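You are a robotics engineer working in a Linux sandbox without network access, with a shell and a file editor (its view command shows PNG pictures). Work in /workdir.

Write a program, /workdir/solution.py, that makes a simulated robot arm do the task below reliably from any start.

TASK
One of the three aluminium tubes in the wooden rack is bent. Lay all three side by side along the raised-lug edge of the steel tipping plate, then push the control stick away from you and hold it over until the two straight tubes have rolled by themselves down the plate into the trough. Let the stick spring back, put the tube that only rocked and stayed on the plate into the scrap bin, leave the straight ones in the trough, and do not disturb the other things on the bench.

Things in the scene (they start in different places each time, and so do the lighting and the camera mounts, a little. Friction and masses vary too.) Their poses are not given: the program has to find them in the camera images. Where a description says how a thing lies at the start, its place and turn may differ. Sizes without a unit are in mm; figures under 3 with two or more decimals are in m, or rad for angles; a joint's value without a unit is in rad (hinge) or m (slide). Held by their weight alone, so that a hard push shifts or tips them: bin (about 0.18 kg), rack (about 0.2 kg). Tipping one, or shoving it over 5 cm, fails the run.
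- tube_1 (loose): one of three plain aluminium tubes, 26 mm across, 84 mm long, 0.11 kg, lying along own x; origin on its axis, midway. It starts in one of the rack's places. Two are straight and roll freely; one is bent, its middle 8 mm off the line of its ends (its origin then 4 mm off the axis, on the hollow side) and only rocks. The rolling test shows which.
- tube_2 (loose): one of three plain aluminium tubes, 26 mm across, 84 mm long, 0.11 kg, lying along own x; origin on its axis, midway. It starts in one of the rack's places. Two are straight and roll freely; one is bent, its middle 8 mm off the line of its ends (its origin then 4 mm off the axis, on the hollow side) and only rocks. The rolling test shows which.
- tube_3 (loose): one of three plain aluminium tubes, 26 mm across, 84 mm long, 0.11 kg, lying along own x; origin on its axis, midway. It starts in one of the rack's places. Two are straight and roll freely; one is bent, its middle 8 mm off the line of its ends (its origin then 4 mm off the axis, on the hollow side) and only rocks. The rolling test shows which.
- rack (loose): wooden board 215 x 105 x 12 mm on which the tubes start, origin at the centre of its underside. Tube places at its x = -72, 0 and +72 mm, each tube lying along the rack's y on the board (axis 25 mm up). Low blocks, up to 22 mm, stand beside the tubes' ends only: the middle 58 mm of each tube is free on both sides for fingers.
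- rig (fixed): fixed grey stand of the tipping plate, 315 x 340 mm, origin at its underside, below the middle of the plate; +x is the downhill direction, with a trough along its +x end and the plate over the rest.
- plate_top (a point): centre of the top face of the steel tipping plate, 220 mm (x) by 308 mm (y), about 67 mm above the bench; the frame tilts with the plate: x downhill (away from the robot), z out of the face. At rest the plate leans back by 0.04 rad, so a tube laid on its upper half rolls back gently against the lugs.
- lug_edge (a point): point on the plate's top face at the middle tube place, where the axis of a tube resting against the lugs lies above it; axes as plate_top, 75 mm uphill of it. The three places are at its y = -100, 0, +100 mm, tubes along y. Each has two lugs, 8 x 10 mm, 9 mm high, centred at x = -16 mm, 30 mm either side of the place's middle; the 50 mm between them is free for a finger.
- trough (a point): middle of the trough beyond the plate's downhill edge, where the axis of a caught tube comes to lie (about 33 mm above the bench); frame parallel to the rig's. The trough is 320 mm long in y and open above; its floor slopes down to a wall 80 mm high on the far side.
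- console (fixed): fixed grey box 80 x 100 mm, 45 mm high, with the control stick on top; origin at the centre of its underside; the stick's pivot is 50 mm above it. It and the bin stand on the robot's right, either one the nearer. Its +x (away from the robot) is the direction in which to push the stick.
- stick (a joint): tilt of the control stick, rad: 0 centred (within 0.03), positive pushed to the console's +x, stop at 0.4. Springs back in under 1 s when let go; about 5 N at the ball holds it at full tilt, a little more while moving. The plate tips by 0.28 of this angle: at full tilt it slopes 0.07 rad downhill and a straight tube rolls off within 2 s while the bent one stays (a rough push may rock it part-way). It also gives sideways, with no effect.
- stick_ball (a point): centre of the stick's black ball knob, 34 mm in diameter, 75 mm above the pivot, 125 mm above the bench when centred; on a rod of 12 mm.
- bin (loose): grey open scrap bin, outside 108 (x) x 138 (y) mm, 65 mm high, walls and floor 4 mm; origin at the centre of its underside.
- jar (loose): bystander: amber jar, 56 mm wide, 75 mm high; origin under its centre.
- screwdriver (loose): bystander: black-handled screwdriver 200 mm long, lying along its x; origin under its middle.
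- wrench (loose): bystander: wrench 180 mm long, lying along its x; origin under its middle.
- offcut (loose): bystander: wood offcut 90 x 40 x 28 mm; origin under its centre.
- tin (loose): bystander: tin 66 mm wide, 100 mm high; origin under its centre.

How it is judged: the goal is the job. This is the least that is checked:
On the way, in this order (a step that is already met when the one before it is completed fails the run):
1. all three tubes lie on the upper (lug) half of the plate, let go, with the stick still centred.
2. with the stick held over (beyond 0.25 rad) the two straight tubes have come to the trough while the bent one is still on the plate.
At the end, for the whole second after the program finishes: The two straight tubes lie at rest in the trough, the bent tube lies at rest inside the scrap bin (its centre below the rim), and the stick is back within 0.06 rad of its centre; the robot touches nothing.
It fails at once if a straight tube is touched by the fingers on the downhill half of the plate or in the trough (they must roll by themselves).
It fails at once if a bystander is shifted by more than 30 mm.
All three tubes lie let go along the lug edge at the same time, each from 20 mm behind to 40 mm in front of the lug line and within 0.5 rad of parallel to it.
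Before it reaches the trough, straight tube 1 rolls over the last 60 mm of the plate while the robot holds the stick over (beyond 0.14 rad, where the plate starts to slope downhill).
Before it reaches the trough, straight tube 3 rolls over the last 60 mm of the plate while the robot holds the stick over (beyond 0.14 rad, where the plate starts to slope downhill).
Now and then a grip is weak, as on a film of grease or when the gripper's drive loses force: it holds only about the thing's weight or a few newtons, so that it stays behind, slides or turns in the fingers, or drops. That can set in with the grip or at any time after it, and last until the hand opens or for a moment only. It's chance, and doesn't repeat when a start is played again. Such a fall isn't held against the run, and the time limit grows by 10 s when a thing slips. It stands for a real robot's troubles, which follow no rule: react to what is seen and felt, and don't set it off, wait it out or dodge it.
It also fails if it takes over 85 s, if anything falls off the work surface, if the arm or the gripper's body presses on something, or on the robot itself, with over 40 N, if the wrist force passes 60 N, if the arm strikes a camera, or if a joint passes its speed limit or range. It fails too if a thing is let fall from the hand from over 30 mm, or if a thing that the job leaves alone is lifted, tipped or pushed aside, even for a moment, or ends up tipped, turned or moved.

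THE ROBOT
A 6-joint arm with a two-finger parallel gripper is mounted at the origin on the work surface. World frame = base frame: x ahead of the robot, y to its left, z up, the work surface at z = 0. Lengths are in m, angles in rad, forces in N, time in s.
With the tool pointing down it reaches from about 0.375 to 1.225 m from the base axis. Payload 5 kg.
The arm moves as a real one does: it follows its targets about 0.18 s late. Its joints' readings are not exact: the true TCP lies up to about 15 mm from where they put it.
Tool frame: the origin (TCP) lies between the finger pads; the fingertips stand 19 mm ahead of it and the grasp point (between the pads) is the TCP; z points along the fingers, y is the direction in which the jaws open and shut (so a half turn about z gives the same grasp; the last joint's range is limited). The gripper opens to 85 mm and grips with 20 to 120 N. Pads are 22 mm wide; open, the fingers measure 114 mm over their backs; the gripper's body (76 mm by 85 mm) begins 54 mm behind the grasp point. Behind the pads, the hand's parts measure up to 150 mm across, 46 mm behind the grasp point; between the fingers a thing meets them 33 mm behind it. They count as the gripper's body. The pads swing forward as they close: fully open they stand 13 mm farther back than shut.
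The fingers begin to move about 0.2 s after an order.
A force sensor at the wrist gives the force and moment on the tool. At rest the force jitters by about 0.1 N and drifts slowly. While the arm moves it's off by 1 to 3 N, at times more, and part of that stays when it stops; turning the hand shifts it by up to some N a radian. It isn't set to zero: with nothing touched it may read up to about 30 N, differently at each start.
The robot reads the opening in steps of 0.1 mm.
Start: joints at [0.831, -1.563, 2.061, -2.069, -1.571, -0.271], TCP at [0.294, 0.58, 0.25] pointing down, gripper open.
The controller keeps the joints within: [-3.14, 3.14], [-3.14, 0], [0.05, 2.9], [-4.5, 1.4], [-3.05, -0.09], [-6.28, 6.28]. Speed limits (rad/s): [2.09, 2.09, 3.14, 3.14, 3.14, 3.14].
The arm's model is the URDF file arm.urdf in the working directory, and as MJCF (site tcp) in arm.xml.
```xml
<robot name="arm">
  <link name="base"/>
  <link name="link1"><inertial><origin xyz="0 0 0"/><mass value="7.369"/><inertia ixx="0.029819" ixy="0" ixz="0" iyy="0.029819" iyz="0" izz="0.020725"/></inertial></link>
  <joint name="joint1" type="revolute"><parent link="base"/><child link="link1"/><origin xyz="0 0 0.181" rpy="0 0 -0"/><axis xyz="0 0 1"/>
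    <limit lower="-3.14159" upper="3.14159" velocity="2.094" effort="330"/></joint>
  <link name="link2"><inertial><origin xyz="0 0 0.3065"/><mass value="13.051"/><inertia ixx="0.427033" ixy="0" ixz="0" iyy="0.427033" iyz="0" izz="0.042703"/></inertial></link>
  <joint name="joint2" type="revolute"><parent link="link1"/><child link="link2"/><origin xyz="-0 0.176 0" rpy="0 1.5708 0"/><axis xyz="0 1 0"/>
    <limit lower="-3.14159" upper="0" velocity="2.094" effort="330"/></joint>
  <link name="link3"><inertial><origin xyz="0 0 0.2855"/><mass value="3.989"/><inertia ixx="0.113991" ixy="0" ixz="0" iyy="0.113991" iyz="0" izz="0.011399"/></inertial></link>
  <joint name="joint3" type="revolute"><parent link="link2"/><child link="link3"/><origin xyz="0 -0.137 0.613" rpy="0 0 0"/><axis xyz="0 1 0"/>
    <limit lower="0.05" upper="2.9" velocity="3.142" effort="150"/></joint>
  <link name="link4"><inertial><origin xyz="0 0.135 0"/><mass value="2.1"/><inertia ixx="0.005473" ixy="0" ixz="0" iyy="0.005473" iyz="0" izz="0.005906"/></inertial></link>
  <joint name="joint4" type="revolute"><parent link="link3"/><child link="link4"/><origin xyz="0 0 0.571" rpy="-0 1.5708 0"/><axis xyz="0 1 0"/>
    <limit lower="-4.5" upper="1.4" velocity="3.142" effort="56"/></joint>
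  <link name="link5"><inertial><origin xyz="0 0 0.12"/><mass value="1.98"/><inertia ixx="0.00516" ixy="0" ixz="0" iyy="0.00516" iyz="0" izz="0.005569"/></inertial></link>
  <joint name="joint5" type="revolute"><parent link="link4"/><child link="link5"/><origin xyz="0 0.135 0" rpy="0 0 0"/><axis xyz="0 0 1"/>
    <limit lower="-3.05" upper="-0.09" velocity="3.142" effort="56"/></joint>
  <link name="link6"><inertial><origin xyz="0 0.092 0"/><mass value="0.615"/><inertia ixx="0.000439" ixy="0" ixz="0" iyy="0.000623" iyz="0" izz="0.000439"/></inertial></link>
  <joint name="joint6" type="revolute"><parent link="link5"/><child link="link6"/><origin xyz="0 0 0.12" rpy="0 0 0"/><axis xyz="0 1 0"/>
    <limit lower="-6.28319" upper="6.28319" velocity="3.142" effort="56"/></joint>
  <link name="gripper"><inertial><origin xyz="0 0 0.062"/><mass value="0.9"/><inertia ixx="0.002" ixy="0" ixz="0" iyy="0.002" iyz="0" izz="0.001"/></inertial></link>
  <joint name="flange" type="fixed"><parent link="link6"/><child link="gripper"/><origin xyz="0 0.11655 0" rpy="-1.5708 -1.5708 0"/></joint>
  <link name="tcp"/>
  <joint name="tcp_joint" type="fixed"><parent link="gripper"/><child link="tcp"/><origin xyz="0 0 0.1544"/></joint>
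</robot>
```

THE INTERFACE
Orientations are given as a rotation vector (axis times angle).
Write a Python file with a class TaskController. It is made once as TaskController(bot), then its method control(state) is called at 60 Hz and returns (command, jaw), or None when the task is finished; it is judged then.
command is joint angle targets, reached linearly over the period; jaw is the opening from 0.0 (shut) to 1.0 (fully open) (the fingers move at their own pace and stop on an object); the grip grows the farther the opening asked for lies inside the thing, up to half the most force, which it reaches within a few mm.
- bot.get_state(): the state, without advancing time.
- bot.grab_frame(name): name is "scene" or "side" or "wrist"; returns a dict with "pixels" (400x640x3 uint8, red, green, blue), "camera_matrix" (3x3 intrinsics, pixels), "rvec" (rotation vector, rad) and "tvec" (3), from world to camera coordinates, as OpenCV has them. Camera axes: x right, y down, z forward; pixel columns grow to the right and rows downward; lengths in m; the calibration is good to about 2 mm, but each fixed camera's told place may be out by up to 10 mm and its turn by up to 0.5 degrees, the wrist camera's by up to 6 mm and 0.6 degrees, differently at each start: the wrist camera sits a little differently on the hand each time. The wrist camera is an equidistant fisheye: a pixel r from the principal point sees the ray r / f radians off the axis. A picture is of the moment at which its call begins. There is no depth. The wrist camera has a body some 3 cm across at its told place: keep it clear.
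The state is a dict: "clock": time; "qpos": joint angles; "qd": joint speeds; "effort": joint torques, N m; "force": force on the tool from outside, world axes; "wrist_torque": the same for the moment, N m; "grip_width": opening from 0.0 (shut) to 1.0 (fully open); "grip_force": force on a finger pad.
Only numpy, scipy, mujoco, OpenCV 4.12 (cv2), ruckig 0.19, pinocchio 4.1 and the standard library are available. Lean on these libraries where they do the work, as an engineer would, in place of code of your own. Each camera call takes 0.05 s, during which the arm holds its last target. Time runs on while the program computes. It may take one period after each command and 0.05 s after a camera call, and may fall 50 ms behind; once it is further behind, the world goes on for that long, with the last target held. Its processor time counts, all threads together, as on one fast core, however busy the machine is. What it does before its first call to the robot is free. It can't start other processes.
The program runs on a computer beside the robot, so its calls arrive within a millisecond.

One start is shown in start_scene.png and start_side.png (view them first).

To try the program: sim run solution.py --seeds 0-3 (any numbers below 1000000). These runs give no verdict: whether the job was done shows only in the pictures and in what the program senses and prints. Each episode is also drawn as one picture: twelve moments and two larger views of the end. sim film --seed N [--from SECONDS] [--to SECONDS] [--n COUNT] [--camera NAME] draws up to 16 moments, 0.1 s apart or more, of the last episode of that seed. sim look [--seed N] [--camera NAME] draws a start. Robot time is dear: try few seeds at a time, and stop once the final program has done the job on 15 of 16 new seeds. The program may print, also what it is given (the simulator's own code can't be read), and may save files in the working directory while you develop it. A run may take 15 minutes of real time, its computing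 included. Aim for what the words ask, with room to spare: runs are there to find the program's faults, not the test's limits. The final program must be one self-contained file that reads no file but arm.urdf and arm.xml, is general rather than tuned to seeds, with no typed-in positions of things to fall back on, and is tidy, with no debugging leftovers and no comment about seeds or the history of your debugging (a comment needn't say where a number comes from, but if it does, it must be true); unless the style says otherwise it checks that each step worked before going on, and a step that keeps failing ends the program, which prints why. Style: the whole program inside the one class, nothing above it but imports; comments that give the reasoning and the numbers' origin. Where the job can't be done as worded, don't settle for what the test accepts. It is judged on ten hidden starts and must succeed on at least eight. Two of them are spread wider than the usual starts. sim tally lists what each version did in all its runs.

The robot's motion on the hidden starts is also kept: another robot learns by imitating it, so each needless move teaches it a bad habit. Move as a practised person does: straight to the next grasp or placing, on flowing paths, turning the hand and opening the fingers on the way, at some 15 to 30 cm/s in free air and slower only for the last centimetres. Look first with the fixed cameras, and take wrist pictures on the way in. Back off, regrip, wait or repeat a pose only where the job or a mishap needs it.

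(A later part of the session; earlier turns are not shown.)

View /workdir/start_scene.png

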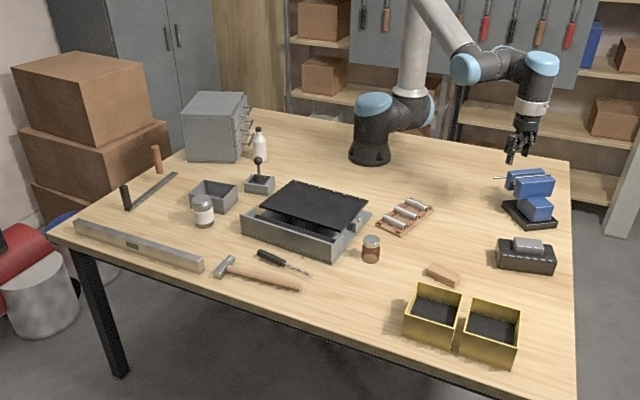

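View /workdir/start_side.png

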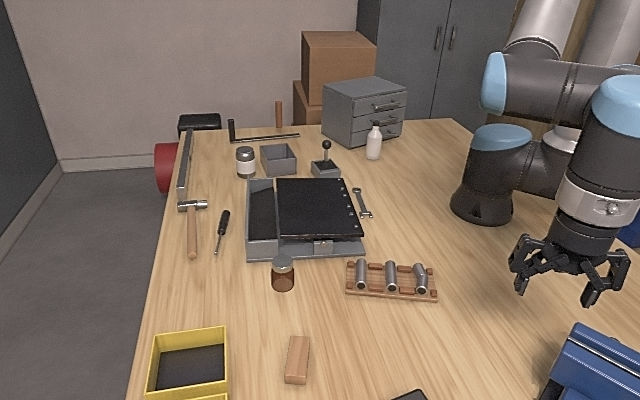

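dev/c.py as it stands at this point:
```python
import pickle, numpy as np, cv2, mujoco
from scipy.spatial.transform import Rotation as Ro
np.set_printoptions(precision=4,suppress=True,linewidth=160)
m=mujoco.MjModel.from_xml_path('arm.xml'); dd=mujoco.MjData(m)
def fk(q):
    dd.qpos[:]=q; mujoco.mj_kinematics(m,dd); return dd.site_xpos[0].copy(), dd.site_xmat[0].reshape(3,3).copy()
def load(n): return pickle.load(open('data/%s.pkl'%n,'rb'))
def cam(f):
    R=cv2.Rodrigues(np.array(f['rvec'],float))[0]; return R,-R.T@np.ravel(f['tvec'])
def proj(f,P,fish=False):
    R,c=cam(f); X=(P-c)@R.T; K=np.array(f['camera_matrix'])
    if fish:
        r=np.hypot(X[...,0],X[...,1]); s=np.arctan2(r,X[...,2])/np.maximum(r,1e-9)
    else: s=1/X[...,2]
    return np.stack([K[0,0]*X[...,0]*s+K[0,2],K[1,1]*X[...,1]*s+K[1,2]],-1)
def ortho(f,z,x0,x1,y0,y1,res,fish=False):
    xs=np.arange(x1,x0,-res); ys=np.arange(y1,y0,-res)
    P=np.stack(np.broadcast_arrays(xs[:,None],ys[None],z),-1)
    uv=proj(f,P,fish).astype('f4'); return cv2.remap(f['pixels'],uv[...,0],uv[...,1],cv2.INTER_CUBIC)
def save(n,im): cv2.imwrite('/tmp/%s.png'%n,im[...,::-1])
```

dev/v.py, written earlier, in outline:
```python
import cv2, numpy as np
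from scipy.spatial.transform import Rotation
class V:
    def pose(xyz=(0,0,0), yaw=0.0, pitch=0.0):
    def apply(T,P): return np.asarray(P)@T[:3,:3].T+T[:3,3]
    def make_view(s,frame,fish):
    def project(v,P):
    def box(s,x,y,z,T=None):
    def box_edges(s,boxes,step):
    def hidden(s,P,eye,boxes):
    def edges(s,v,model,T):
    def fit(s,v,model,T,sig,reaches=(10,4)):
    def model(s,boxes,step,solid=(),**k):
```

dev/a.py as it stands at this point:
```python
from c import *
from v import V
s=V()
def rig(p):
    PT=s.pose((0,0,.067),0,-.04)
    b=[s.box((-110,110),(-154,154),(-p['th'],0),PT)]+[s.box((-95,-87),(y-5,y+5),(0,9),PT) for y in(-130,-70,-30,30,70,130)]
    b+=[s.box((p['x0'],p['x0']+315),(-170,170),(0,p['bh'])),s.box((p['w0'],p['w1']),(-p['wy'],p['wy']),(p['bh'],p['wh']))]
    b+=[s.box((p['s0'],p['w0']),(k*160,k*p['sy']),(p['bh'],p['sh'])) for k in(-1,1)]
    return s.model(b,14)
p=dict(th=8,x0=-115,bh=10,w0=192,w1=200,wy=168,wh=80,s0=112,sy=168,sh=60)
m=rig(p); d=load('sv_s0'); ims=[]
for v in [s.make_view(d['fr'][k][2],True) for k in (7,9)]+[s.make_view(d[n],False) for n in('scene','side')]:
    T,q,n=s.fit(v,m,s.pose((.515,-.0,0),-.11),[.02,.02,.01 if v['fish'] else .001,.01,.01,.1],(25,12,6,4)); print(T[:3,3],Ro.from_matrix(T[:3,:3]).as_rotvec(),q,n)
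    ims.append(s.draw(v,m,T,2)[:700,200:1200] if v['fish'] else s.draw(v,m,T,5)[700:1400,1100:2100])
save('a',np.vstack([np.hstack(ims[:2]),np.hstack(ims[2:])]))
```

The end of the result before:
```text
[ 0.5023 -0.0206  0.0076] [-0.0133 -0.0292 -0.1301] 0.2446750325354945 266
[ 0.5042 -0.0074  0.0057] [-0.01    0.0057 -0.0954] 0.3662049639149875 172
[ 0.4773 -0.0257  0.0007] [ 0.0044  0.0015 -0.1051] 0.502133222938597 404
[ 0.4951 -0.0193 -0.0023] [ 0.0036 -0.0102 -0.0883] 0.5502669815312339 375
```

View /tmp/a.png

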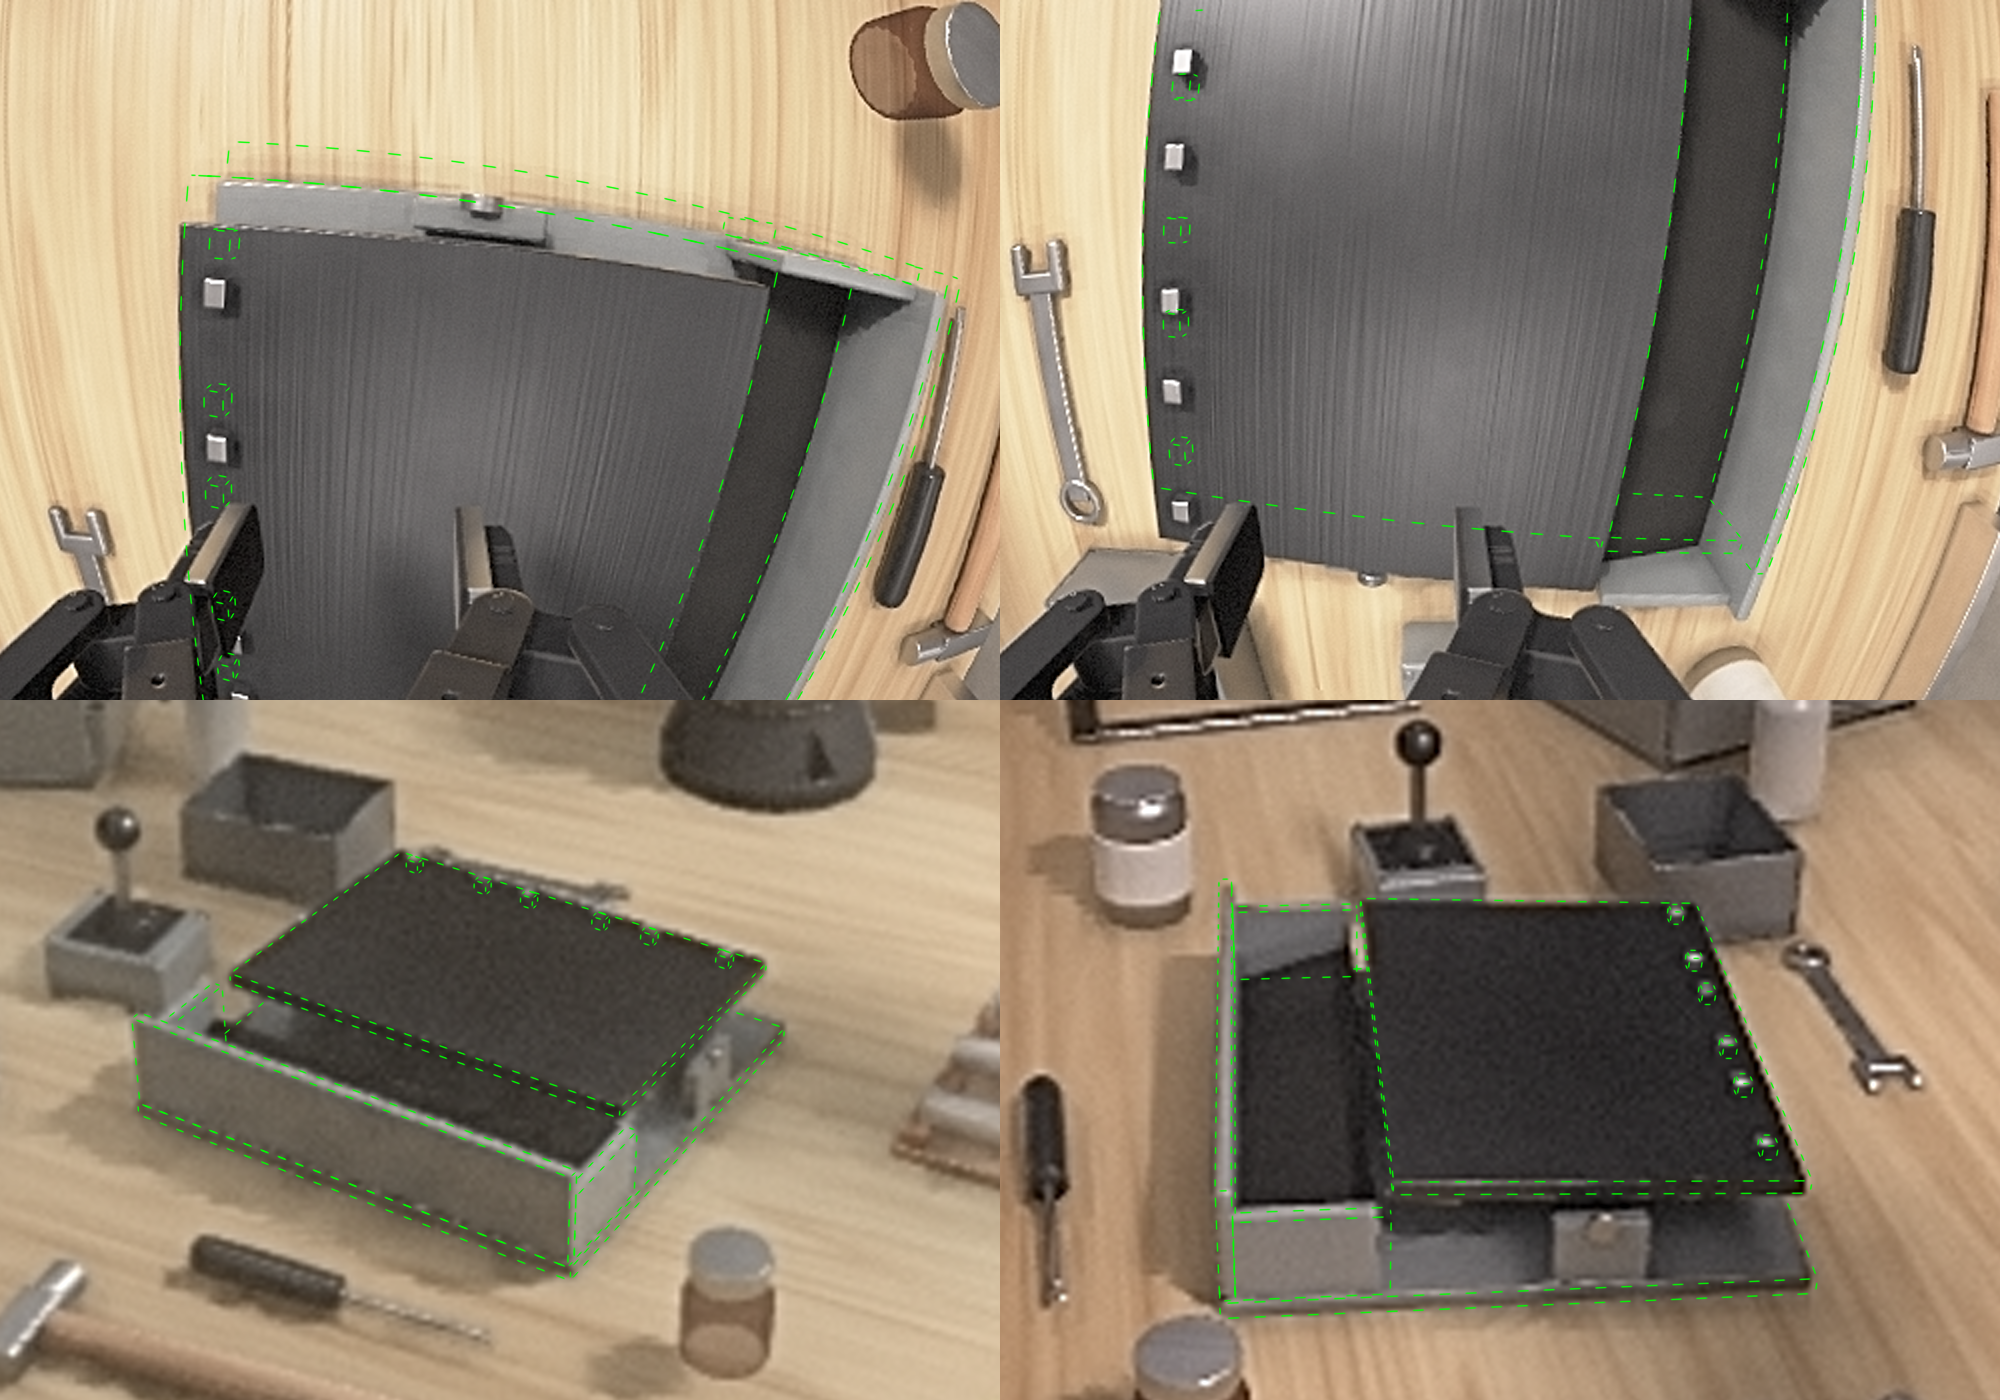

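```bash
cd /workdir; cat >> dev/v.py <<'E'
    def fields(s,v):
        if "fields" not in v:
            img=cv2.pyrDown(v["img"]) if v["fish"] else v["img"]
            gx,gy=(cv2.Sobel(img,-1,a,1-a,ksize=1) for a in (1,0))
            xx,yy,xy=(cv2.transform(p,np.ones((1,3))) for p in (gx*gx,gy*gy,gx*gy))
            tot=xx+yy+.15**2
            grey=np.clip(1.3-1.3*img[...,1]/np.percentile(img[::8,::8,1],75),0,1)
            v["fields"]=cv2.GaussianBlur(cv2.merge([(xx-yy)/tot,2*xy/tot,grey.astype("f4")]),(0,0),1.0)
        return v["fields"]
    def match(s,v,model,T,shifts):
        F=s.fields(v); E=s.edges(v,model,T); E=E[::len(E)//120+1]
        if len(E)<6: return np.zeros(len(shifts))
        t=np.diff(s.project(v,E),axis=1)[:,0]; a=2*np.arctan2(t[:,1],t[:,0]); w=np.minimum(np.linalg.norm(t,axis=1),6)
        W=[np.c_[-np.cos(a),-np.sin(a),0*a]*(2*w/w.sum())[:,None]]; P=[E.mean(1)]
        eye=(v["T"][:3,3]-T[:3,3])@T[:3,:3]
        for key,k in(("grey",.5),("wood",-.5)):
            if key not in model: continue
            p=model[key]
            if k<0: p=p[~s.hidden(p,eye,model["solid"])]
            p=s.apply(T,p); p=p[~s.hidden(p,v["T"][:3,3],v["screens"])]
            P.append(p); W.append(np.tile([0,0,k/max(len(p),1)],(len(p),1)))
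        uv=s.project(v,shifts[:,None]+np.concatenate(P))*(F.shape[0]/400)
        return cv2.remap(F,uv.astype("f4"),None,cv2.INTER_LINEAR).reshape(len(shifts),-1)@np.concatenate(W).ravel().astype("f4")
    def grid(s,xs,ys,zs=(0,)):
        return np.stack(np.meshgrid(xs,ys,zs,indexing="ij"),-1).reshape(-1,3)
    def ring(s,x,y,z,n=5):
        g=s.grid(np.linspace(*x,n),np.linspace(*y,n),[z])
        return g[np.isin(g[:,0],x)|np.isin(g[:,1],y)]/1000
    def ball(s,c,r,eye,n=16):
        d=eye-c; L=np.linalg.norm(d); d=d/L; u=np.cross(d,[1,0,.1]); u/=np.linalg.norm(u)
        a=np.linspace(0,2*np.pi,n+1)[:,None]
        p=c+d*r*r/L+r*np.sqrt(1-r*r/L/L)*(np.cos(a)*u+np.sin(a)*np.cross(d,u))
        return np.stack([p[:-1],p[1:]],1)
    def rod(s,a,b,r,eye,n):
        a,b=np.asarray(a,float),np.asarray(b,float)
        t=(b-a)/np.linalg.norm(b-a); d=eye-a; d-=t*(d@t); L=np.linalg.norm(d); d/=L
        side=np.cross(t,d)*r*np.sqrt(1-r*r/L/L); line=np.linspace(a,b,n+1)+d*r*r/L
        return np.concatenate([np.stack([p[:-1],p[1:]],1) for p in (line+side,line-side)])
    def cap(s,c,t,r,eye):
        d=eye-c; d=d-t*(d@t); d/=np.linalg.norm(d); a=np.linspace(-1.3,1.3,5)[:,None]
        out=[]
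        for k in ((1,-1) if (eye-c)@t>0 else (1,)):
            p=c+r*(k*np.cos(a)*d+np.sin(a)*np.cross(t,d)); out.append(np.stack([p[:-1],p[1:]],1))
        return np.concatenate(out)
    def tube(s,eye,x=0,z=0,bend=0):
        mid=np.array([x,0,z]); out=[]
        for k in(-1,1):
            end=mid+[-bend,k*.042,0]
            out+=[s.rod(mid,end,.013,eye,4),s.cap(end,(end-mid)/np.linalg.norm(end-mid),.013,eye)]
        return np.concatenate(out)
    def models(s,**o):
        p=dict(th=8,x0=-115,bh=10,w0=192,w1=200,wy=168,wh=80,s0=112,sy=168,sh=60,by0=30,by1=46,bx0=19,bx1=53,bx2=91,bx3=104,kh=22,cx=34,cy=36); p.update(o); s.p=p
        PT=s.pose((0,0,.067),0,-.04)
        b=[s.box((-110,110),(-154,154),(-p['th'],0),PT)]+[s.box((-95,-87),(y-5,y+5),(0,9),PT) for y in(-130,-70,-30,30,70,130)]
        b+=[s.box((p['x0'],p['x0']+315),(-170,170),(0,p['bh'])),s.box((p['w0'],p['w1']),(-p['wy'],p['wy']),(p['bh'],p['wh']))]
        b+=[s.box((p['s0'],p['w0']),(k*160,k*p['sy']),(p['bh'],p['sh'])) for k in(-1,1)]
        rig=s.model(b,14,solid=[s.box((110,192),(-160,160),(0,20))],grey=s.ring((-95,180),(-140,140),65),wood=s.ring((-135,220),(-190,190),0))
        b=[s.box((-107.5,107.5),(-52.5,52.5),(0,12))]+[s.box((i*x0,i*x1),(j*p['by0'],j*p['by1']),(12,p['kh'])) for i in(-1,1) for j in(-1,1) for x0,x1 in((p['bx0'],p['bx1']),(p['bx2'],p['bx3']))]
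        tb=[s.box((x-11,x+11),(-42,42),(14,36)) for x in(-72,0,72)]
        rack=s.model(b,13,solid=tb,grey=s.grid((-72,0,72),(-30,-10,10,30),[30])/1000,wood=s.grid((-102,-36,36,102),(-30,0,30),[12])/1000)
        rackt=dict(rack,curved=lambda e:np.concatenate([s.tube(e,x,.025) for x in(-.072,0,.072)]))
        b=[s.box((-40,40),(-50,50),(0,45))]
        con=s.model(b,12,solid=[s.box((-14,14),(-14,14),(111,139))],curved=lambda e:np.concatenate([s.ball(np.array([0,0,.125]),.017,e),s.rod((0,0,.07),(0,0,.105),.006,e,3)]),
            grey=np.r_[s.ring((-30,30),(-40,40),45,3),s.ring((-6,6),(-6,6),125,3)],wood=np.r_[s.ring((-55,55),(-65,65),0),s.ring((-28,28),(-28,28),125,3)])
        walls=[s.box((k*50,k*54),(-69,69),(0,65)) for k in(-1,1)]+[s.box((-54,54),(k*65,k*69),(0,65)) for k in(-1,1)]
        bn=dict(edges=s.box_edges([s.box((-54,54),(-69,69),(0,65)),s.box((-50,50),(-65,65),(4,65))],.014),solid=walls+[s.box((-54,54),(-69,69),(0,4))],grey=s.ring((-44,44),(-59,59),60,4),wood=s.ring((-69,69),(-84,84),0))
        return dict(rig=rig,rack=rack,rackt=rackt,console=con,bin=bn)
    def hand(s,Ttool,w):
        h=w/2; tip=s.tip(w)
        return [s.box((-13,13),(k*(h-2),k*(h+17)),(tip-45,tip+2),Ttool) for k in(-1,1)]+[s.box((-22,22),(k*(h-2),k*(h+40)),(-70,tip-40),Ttool) for k in(-1,1)]+[s.box((-22,22),(-75,75),(-100,-48),Ttool)]
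    def tip(s,w): return 19-57.2+np.sqrt(57.5**2-(w/2-5.7)**2)
    def scan(s,views,model,xs,ys,yaws,keep):
        g=s.grid(xs,ys); mid=g.mean(0); tot=0
        ok=keep(g)
        for v in views:
            uv=s.project(v,g+model["grey"].mean(0))
            ok&=cv2.remap(cv2.dilate(s.fields(v)[...,2],np.ones((9,9))),uv.astype('f4')[None],None,cv2.INTER_LINEAR)[0]>.3
        for v in views:
            sc=np.full((len(yaws),len(g)),-1.,'f4')
            for i,a in enumerate(yaws): sc[i,ok]=s.match(v,model,s.pose(mid,a),g[ok]-mid)
            sc=sc.reshape(len(yaws),len(xs),len(ys))
            tot=tot+.3*sc+np.array([cv2.dilate(a,np.ones((3,3))) for a in sc])
        i,j=np.unravel_index(tot.argmax(),(len(yaws),len(g)))
        tt=tot.reshape(len(yaws),-1).max(0); second=tt[np.linalg.norm(g-g[j],axis=1)>.05].max()
        return s.pose(g[j],yaws[i]),tot.max(),second
    def near(s,v,model,T,r,zs=(0,),yaws=(0,),step=.004):
        a=np.arange(-r,r+1e-6,step); g=s.grid(a,a,zs); best=(-9,T)
        for y in yaws:
            U=T@s.pose(yaw=y); sc=s.match(v,model,U,g); k=sc.argmax()
            if sc[k]>best[0]: best=(sc[k],s.pose(g[k])@U)
        return best[1],best[0]
E
cat > dev/a.py <<'E'
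from c import *
from v import V
import time
cv2.setNumThreads(0)
s=V(); M=s.models(); ims=[]; out={}
for sd in range(16):
    d=load('start_s%d'%sd); t0=time.process_time(); vs=[s.make_view(d[n],False) for n in('scene','side')]
    R={}
    rig,a,b=s.scan(vs,M['rig'],np.arange(.35,.9,.01),np.arange(-.3,.3,.01),np.arange(-.5,.51,.0625),lambda g:np.ones(len(g),bool)); R['rig']=rig; txt='%d rig %.2f %.2f'%(sd,a,b)
    Ts=[]
    for v in vs:
        T,_=s.near(v,M['rig'],rig,.02,yaws=(-.04,0,.04)); T,q,n=s.fit(v,M['rig'],T,[.01,.01,1e-4,1e-4,1e-4,.05],(5,3)); Ts.append(T); txt+=' q%.2f'%q
    txt+=str((Ts[0]-Ts[1])[:2,3]); rig=R['rig']=Ts[1]
    vs[0]['T']=Ts[1]@np.linalg.inv(Ts[0])@vs[0]['T']
    for v in vs: v['screens']=[(rig@T,lo,hi) for T,lo,hi in M['rig']['solid']]
    def off(g,T,c,h): return (np.abs(s.apply(np.linalg.inv(T),g)[:,:2]-c)>h).any(1)
    keep=lambda g:off(g,rig,(.04,0),(.19,.21))
    y=rig[1,3]
    for n,ys,ya in(('rackt',np.arange(y+.15,y+.55,.006),np.arange(-.8,.81,.1)),('console',np.arange(y-.55,y-.15,.006),np.arange(-.6,.61,.15)),('bin',np.arange(y-.55,y-.15,.006),np.arange(-.6,.61,.15))):
        T,a,b=s.scan(vs,M[n],np.arange(.25,.9,.006),ys,ya,keep); R[n]=T; txt+=' | %s %.2f %.2f'%(n,a,b)
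        if n=='console': keep=lambda g,T=T:off(g,rig,(.04,0),(.19,.21))&off(g,T,0,(.08,.1))
    print(txt,'%.2fs'%(time.process_time()-t0)); print('    ',[np.round([T[0,3],T[1,3],np.arctan2(T[1,0],T[0,0])],3).tolist() for T in R.values()])
    v=vs[1]; v['screens']=[]; im=None
    for n,T in R.items(): im=s.draw(v,M[n],T,2,im)
    ims.append(im[240:660,440:920]); out[sd]=R
pickle.dump(out,open('data/coarse.pkl','wb'))
save('a',np.vstack([np.hstack(ims[i*4:i*4+4]) for i in range(4)]))
E
OMP_NUM_THREADS=1 python dev/a.py
```

View /tmp/a.png

```text
0 rig 2.57 1.64 q0.51 q0.54[-0.0215 -0.0116] | rackt 2.25 1.36 | console 1.99 0.87 | bin 2.26 0.99 1.90s
     [[0.498, -0.015, -0.099], [0.4, 0.333, -0.1], [0.532, -0.301, 0.0], [0.34, -0.277, 0.0]]
1 rig 2.83 2.05 q0.53 q0.57[0.0179 0.0031] | rackt 2.86 1.79 | console 2.17 1.03 | bin 3.19 1.15 1.77s
     [[0.538, 0.03, 0.092], [0.436, 0.348, 0.4], [0.436, -0.292, 0.15], [0.58, -0.322, 0.15]]
2 rig 3.26 2.05 q0.56 q0.55[-0.0009 -0.0035] | rackt 2.59 1.67 | console 2.15 1.10 | bin 3.31 1.31 1.67s
     [[0.551, 0.014, -0.1], [0.49, 0.296, -0.0], [0.454, -0.272, -0.15], [0.586, -0.344, -0.15]]
3 rig 2.90 2.03 q0.55 q0.57[0.0118 0.0029] | rackt 2.73 1.54 | console 2.26 0.95 | bin 3.16 1.49 1.62s
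     [[0.51, 0.042, 0.005], [0.388, 0.324, 0.1], [0.424, -0.28, 0.15], [0.568, -0.34, -0.15]]
4 rig 2.74 1.61 q0.58 q0.51[-0.0197 -0.0102] | rackt 2.81 1.54 | console 1.94 0.70 | bin 2.24 0.82 1.34s
     [[0.53, 0.07, -0.099], [0.454, 0.4, -0.3], [0.562, -0.228, 0.0], [0.424, -0.234, -0.15]]
5 rig 3.01 1.90 q0.61 q0.61[-0.0041 -0.0141] | rackt 2.88 1.58 | console 2.22 1.16 | bin 2.89 1.13 1.43s
     [[0.507, 0.005, -0.042], [0.508, 0.371, -0.2], [0.55, -0.353, 0.15], [0.418, -0.395, 0.15]]
6 rig 3.00 1.90 q0.54 q0.65[ 0.0115 -0.0092] | rackt 2.85 1.71 | console 2.37 0.92 | bin 3.48 1.61 1.46s
     [[0.535, 0.013, -0.031], [0.466, 0.331, -0.1], [0.424, -0.315, 0.15], [0.574, -0.387, -0.15]]
7 rig 2.93 1.83 q0.49 q0.60[-0.0148  0.0037] | rackt 3.07 1.77 | console 2.11 0.92 | bin 2.61 1.11 1.81s
     [[0.529, -0.03, -0.053], [0.514, 0.39, -0.1], [0.568, -0.376, -0.15], [0.424, -0.37, 0.0]]
8 rig 2.68 1.67 q0.54 q0.57[0.0221 0.016 ] | rackt 2.81 1.59 | console 1.67 0.72 | bin 2.40 0.92 2.29s
     [[0.499, -0.06, 0.053], [0.418, 0.252, -0.4], [0.394, -0.418, -0.15], [0.544, -0.358, 0.0]]
9 rig 2.44 1.68 q0.54 q0.49[ 0.0022 -0.0106] | rackt 2.45 1.46 | console 2.09 1.12 | bin 2.51 1.04 1.39s
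     [[0.513, 0.068, 0.057], [0.43, 0.428, 0.4], [0.562, -0.224, 0.15], [0.43, -0.368, 0.15]]
10 rig 2.14 1.47 q0.47 q0.48[0.0078 0.0001] | rackt 2.46 1.53 | console 1.84 0.88 | bin 2.36 0.89 1.65s
     [[0.535, 0.087, -0.066], [0.484, 0.411, -0.0], [0.562, -0.229, 0.0], [0.43, -0.283, 0.0]]
11 rig 2.73 1.73 q0.59 q0.60[-0.0152 -0.0042] | rackt 2.70 1.78 | console 1.90 1.06 | bin 2.64 1.13 2.15s
     [[0.52, -0.061, -0.091], [0.466, 0.251, -0.1], [0.568, -0.371, 0.0], [0.394, -0.359, -0.15]]
12 rig 2.90 1.91 q0.53 q0.66[0.0134 0.0084] | rackt 2.90 1.84 | console 2.41 0.88 | bin 2.75 1.31 2.11s
     [[0.54, 0.028, -0.056], [0.58, 0.322, -0.3], [0.454, -0.3, -0.15], [0.574, -0.426, 0.0]]
13 rig 3.04 1.99 q0.54 q0.60[0.0059 0.0084] | rackt 2.91 1.68 | console 2.67 0.99 | bin 3.23 1.14 2.21s
     [[0.546, 0.04, -0.043], [0.4, 0.316, -0.2], [0.442, -0.282, 0.15], [0.652, -0.282, 0.15]]
14 rig 2.59 1.67 q0.47 q0.60[0.0025 0.0088] | rackt 2.71 1.73 | console 2.13 1.00 | bin 3.06 1.46 2.18s
     [[0.525, -0.016, 0.072], [0.478, 0.386, 0.1], [0.424, -0.326, 0.0], [0.586, -0.428, -0.15]]
15 rig 2.94 2.04 q0.55 q0.62[0.0169 0.0032] | rackt 3.01 1.85 | console 2.36 1.24 | bin 2.72 1.25 2.30s
     [[0.533, -0.018, -0.094], [0.418, 0.264, -0.2], [0.574, -0.358, 0.15], [0.388, -0.286, 0.0]]
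```

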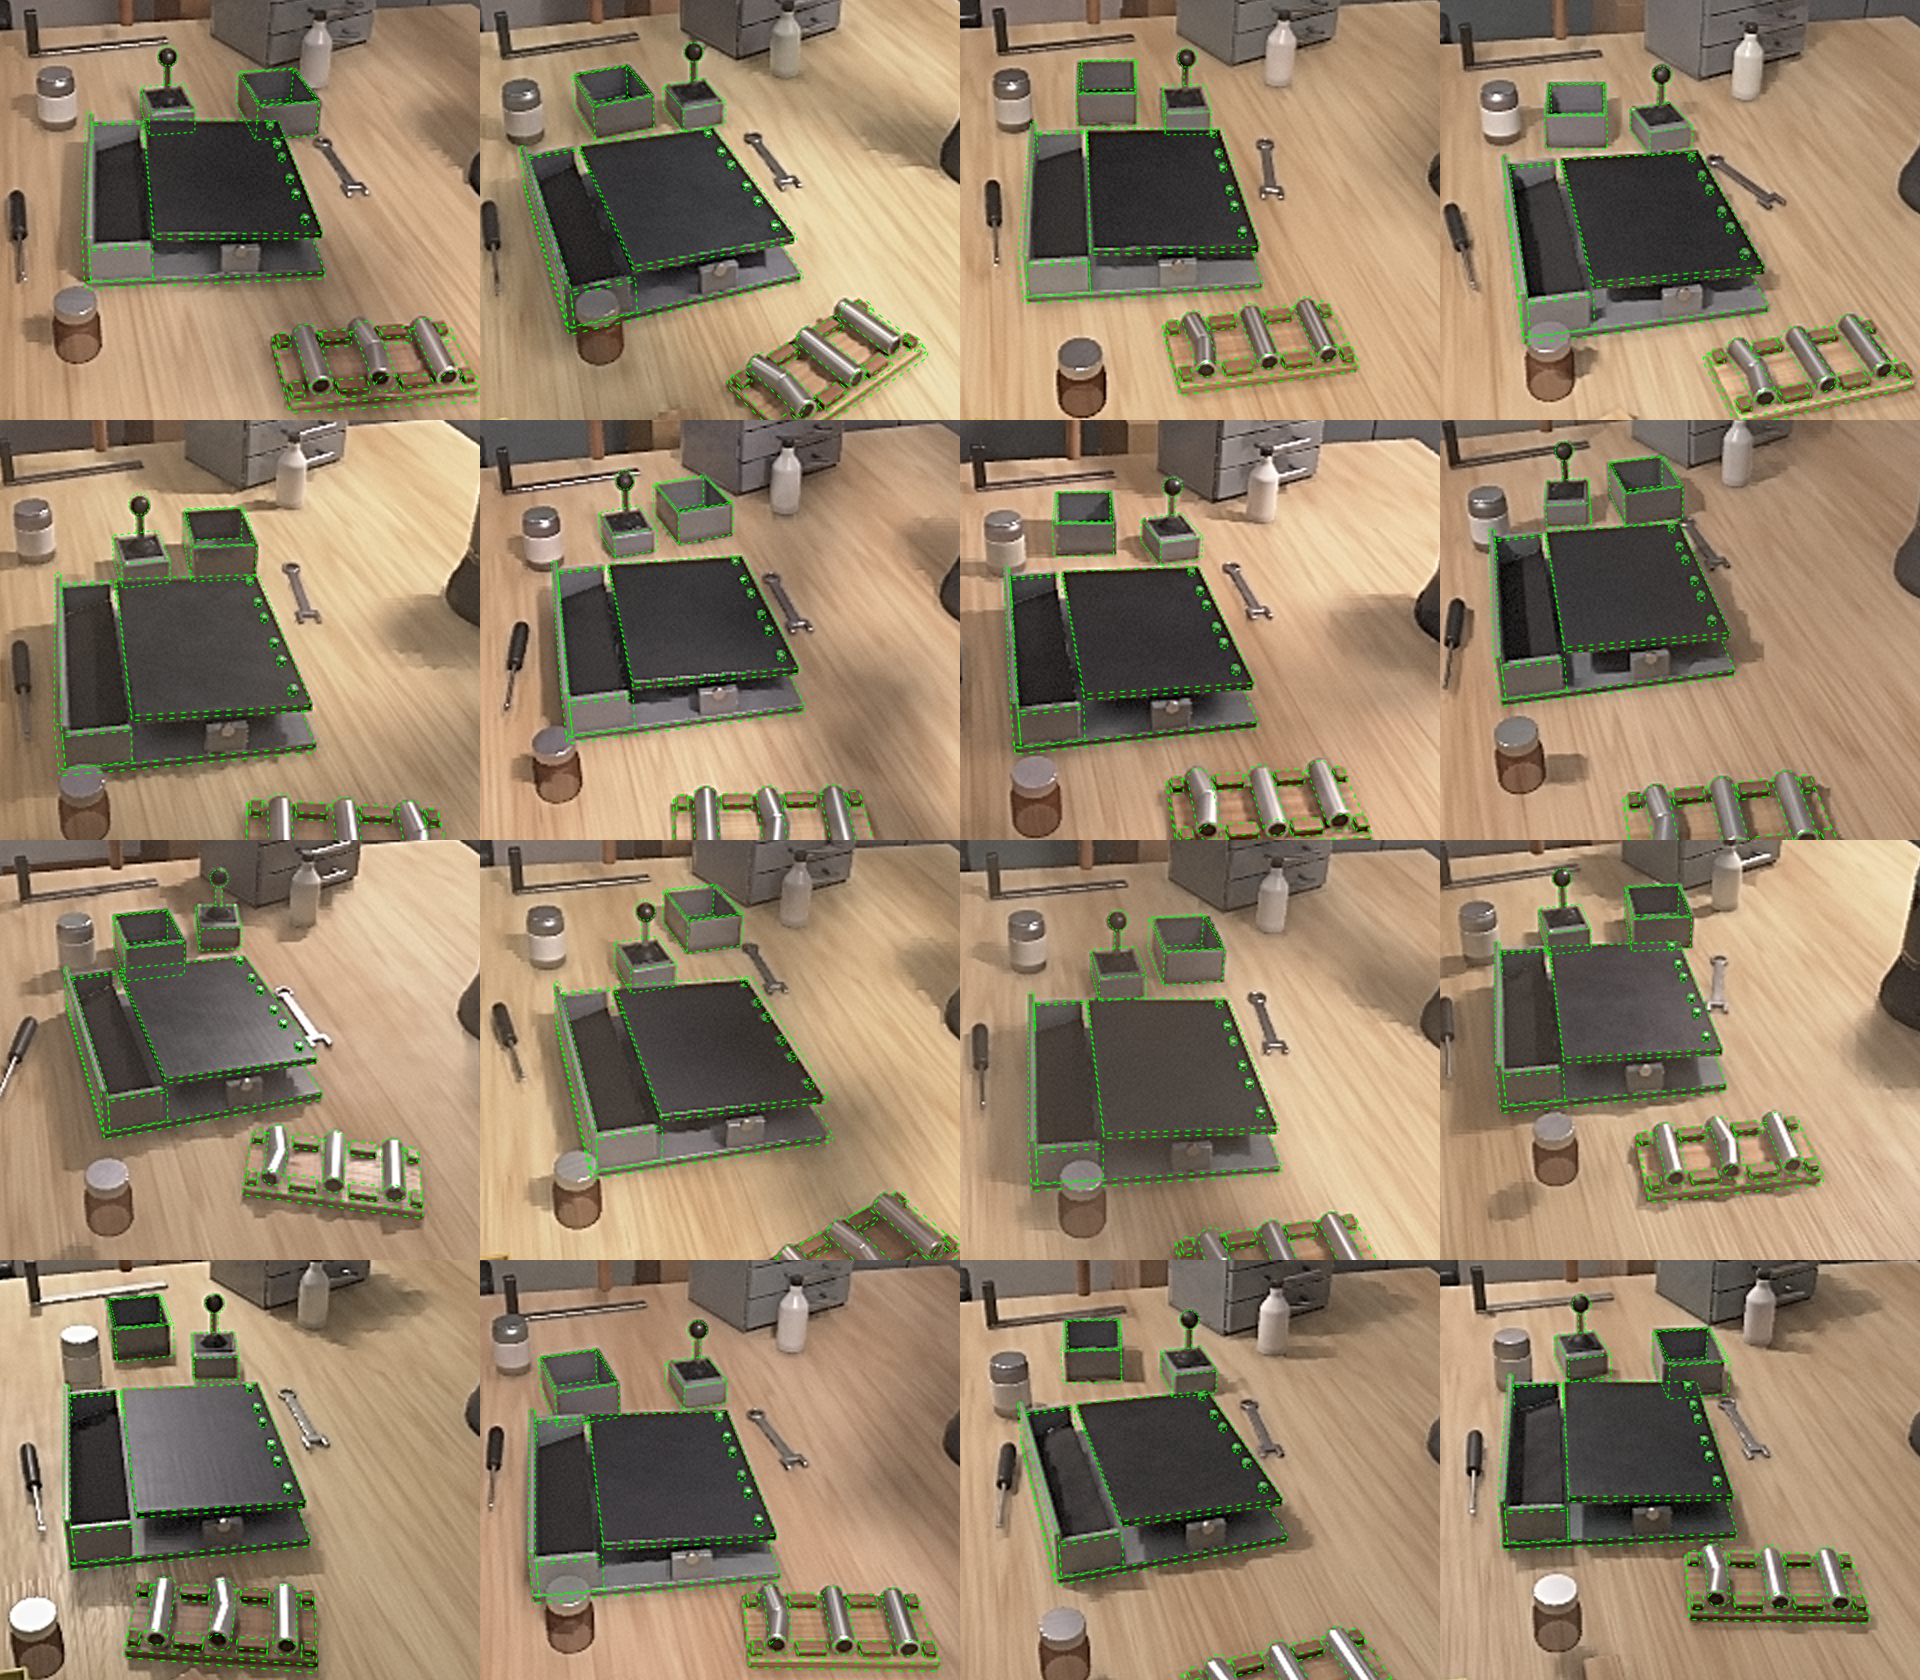

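```bash
cd /workdir; cat > dev/a.py <<'E'
from c import *
from v import V
import time
cv2.setNumThreads(0)
s=V(); M=s.models(); ims=[]
def tool(st):
    p,R=fk(st['qpos']); T=np.eye(4); T[:3,:3]=R; T[:3,3]=p; return T
def pads(w,th=7.5,hw=11,L=37.5,dw=0):
    t=s.tip(w); h=w/2+dw
    m=s.model([s.box((-hw,hw),(k*h,k*(h+th)),(t-L,t)) for k in(-1,1)],5,solid=[s.box((-20,20),(k*(h+.5),k*(h+40)),(-70,t-40)) for k in(-1,1)])
    E=m['edges']; m['edges']=E[E[...,2].mean(1)>(t-28)/1000]; m['grey']=np.array([[0,k*h,t-z] for k in(-1,1) for z in(3,10,20)])/1000
    return m
def cal(st,f,**k):
    v=s.make_view(f,True); T=tool(st); v['T']=np.linalg.inv(T)@v['T']; m=pads(st['grip_width']*85,**k)
    U,sc=s.near(v,m,np.eye(4),.0075,zs=np.arange(-.006,.0061,.003),step=.0015)
    U,q,n=s.fit(v,m,U,[.005]*3+[1e-4]*3,(4,3)); return U,q,v,m
S=[load('start_s%d'%i) for i in range(16)]
for k in [{},dict(th=6.5),dict(th=7),dict(th=8),dict(hw=10.5),dict(hw=11.5),dict(dw=.5),dict(dw=-.5)]:
    r=[cal(d['state'],d['wrist'],**k) for d in S]; X=np.array([a[0][:3,3] for a in r])*1000
    print(k,np.mean([a[1] for a in r]),X.mean(0),X.std(0))
for d in S:
    U,q,v,m=cal(d['state'],d['wrist']); print(U[:3,3]*1000,q); ims.append(s.draw(v,m,U,3)[690:1080,330:1290])
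save('a',np.vstack([np.hstack(ims[i*2:i*2+2]) for i in range(4)]))
for sd in(0,4,8):
    for t,st,f in load('sv_s%d'%sd)['fr']:
        U,q,v,m=cal(st,f); print(sd,'%.2f'%st['grip_width'],U[:3,3]*1000,'%.2f'%q)
E
OMP_NUM_THREADS=1 python dev/a.py
```

View /tmp/a.png

```text
{} 0.5694739267814056 [-0.9431 -0.1506 -4.0624] [2.2006 2.4601 2.5811]
{'th': 6.5} 0.6995558904168722 [-0.577  -0.0365 -2.8725] [2.2843 2.4013 2.4207]
{'th': 7} 0.625476678574573 [-1.0763 -0.1815 -4.2274] [2.311  2.4373 2.6233]
{'th': 8} 0.5652623148132636 [-0.5336 -0.0075 -3.4985] [2.0302 2.5299 2.4634]
{'hw': 10.5} 0.606605118584893 [-1.0552 -0.1281 -4.043 ] [2.3351 2.5194 2.1791]
{'hw': 11.5} 0.5707857479410179 [-0.9327 -0.3206 -4.7721] [2.4521 2.4748 2.4573]
{'dw': 0.5} 0.5783235561061181 [-2.0388 -0.4371 -2.9893] [2.3211 2.396  2.6095]
{'dw': -0.5} 0.5556305891049896 [ 0.0431  0.0157 -6.3045] [2.1504 2.3796 1.8058]
[-3.6102  1.9597 -5.0391] 0.6166509211096869
[-1.9063 -4.0586 -6.2359] 0.6005531698029507
[-2.6114  1.5253 -1.4808] 0.526556125021289
[-0.4163  0.2788 -5.4926] 0.5313011009756097
[-0.2114  0.1122  1.3986] 0.5327442755803204
[4.6251 1.5474 1.0306] 0.6470506755131072
[-0.8465  1.9652 -6.9298] 0.5577863193585759
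[ 0.5924 -1.3929 -3.3336] 0.6162563783414947
[ 0.201  -1.7082 -2.9998] 0.5840627521866311
[-0.4341  2.2377 -5.1353] 0.542643155320977
[-3.5122 -3.993  -2.2767] 0.6251362056231246
[-4.0251  1.3679 -4.7618] 0.569142322255639
[ 1.2904 -0.5688 -6.8624] 0.5647228856614034
[-0.7933  2.6601 -6.0365] 0.5709638619777622
[-3.7896  1.2714 -3.6476] 0.4914919555932104
[ 0.3586 -5.6133 -7.1959] 0.5345207241807078
0 1.00 [-3.629   1.9746 -5.0511] 0.62
0 1.00 [-3.5299  2.0262 -4.7914] 0.62
0 1.00 [-2.65    1.9539 -4.1309] 0.59
0 0.60 [-4.2456  1.9609 -4.9865] 0.53
0 0.60 [-4.4521  1.815  -4.2557] 0.60
0 0.60 [-4.6019  1.7275 -4.3293] 0.64
0 0.60 [-4.5055  1.7424 -3.8122] 0.66
0 0.60 [-4.5023  1.8018 -4.0347] 0.63
0 0.60 [-4.5294  1.769  -4.0258] 0.64
0 0.60 [-3.5096  2.3656 -5.8321] 0.62
0 0.60 [-5.1684  1.2744 -3.3604] 0.67
0 0.30 [-6.2291  0.9414 -1.6424] 0.71
0 0.30 [-6.2775  0.9382 -1.464 ] 0.71
4 1.00 [-0.2283  0.1145  1.4158] 0.53
4 1.00 [-0.2304  0.1629  2.2005] 0.54
4 1.00 [-0.1792 -0.2434  1.0815] 0.51
4 0.60 [-0.8752 -0.0285  2.7337] 0.60
4 0.60 [-0.507   0.2057  2.0561] 0.63
4 0.60 [-0.3388  0.314   1.7913] 0.57
4 0.60 [-0.59    0.193   2.2543] 0.58
4 0.60 [-0.5918  0.1591  2.296 ] 0.60
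4 0.60 [-0.3931  0.1936  2.1555] 0.60
4 0.60 [-0.4399  0.2536  1.934 ] 0.63
4 0.60 [-0.4067  0.1329  2.4217] 0.61
4 0.30 [-2.1429 -0.751   5.0963] 0.70
4 0.30 [-2.8033 -0.9645  6.3517] 0.67
8 1.00 [-0.7408 -2.5282 -7.7718] 0.52
8 1.00 [-0.6305 -2.409  -7.3095] 0.60
8 1.00 [-0.4463 -2.2536 -7.6158] 0.61
8 0.60 [-2.2983 -1.8953 -3.7796] 0.60
8 0.60 [ 0.3981 -1.875  -7.4459] 0.61
8 0.60 [-2.2669 -2.1668 -4.4153] 0.55
8 0.60 [-2.6849 -2.0483 -3.5734] 0.57
8 0.60 [-2.7729 -2.1667 -2.9367] 0.55
8 0.60 [-2.6433 -2.0262 -3.7208] 0.58
8 0.60 [-2.796  -2.1561 -3.0347] 0.55
8 0.60 [ 0.4445 -1.8241 -9.3348] 0.60
8 0.30 [-4.0484 -2.715  -0.9263] 0.68
8 0.30 [-3.4749 -2.6654 -1.6458] 0.55
```

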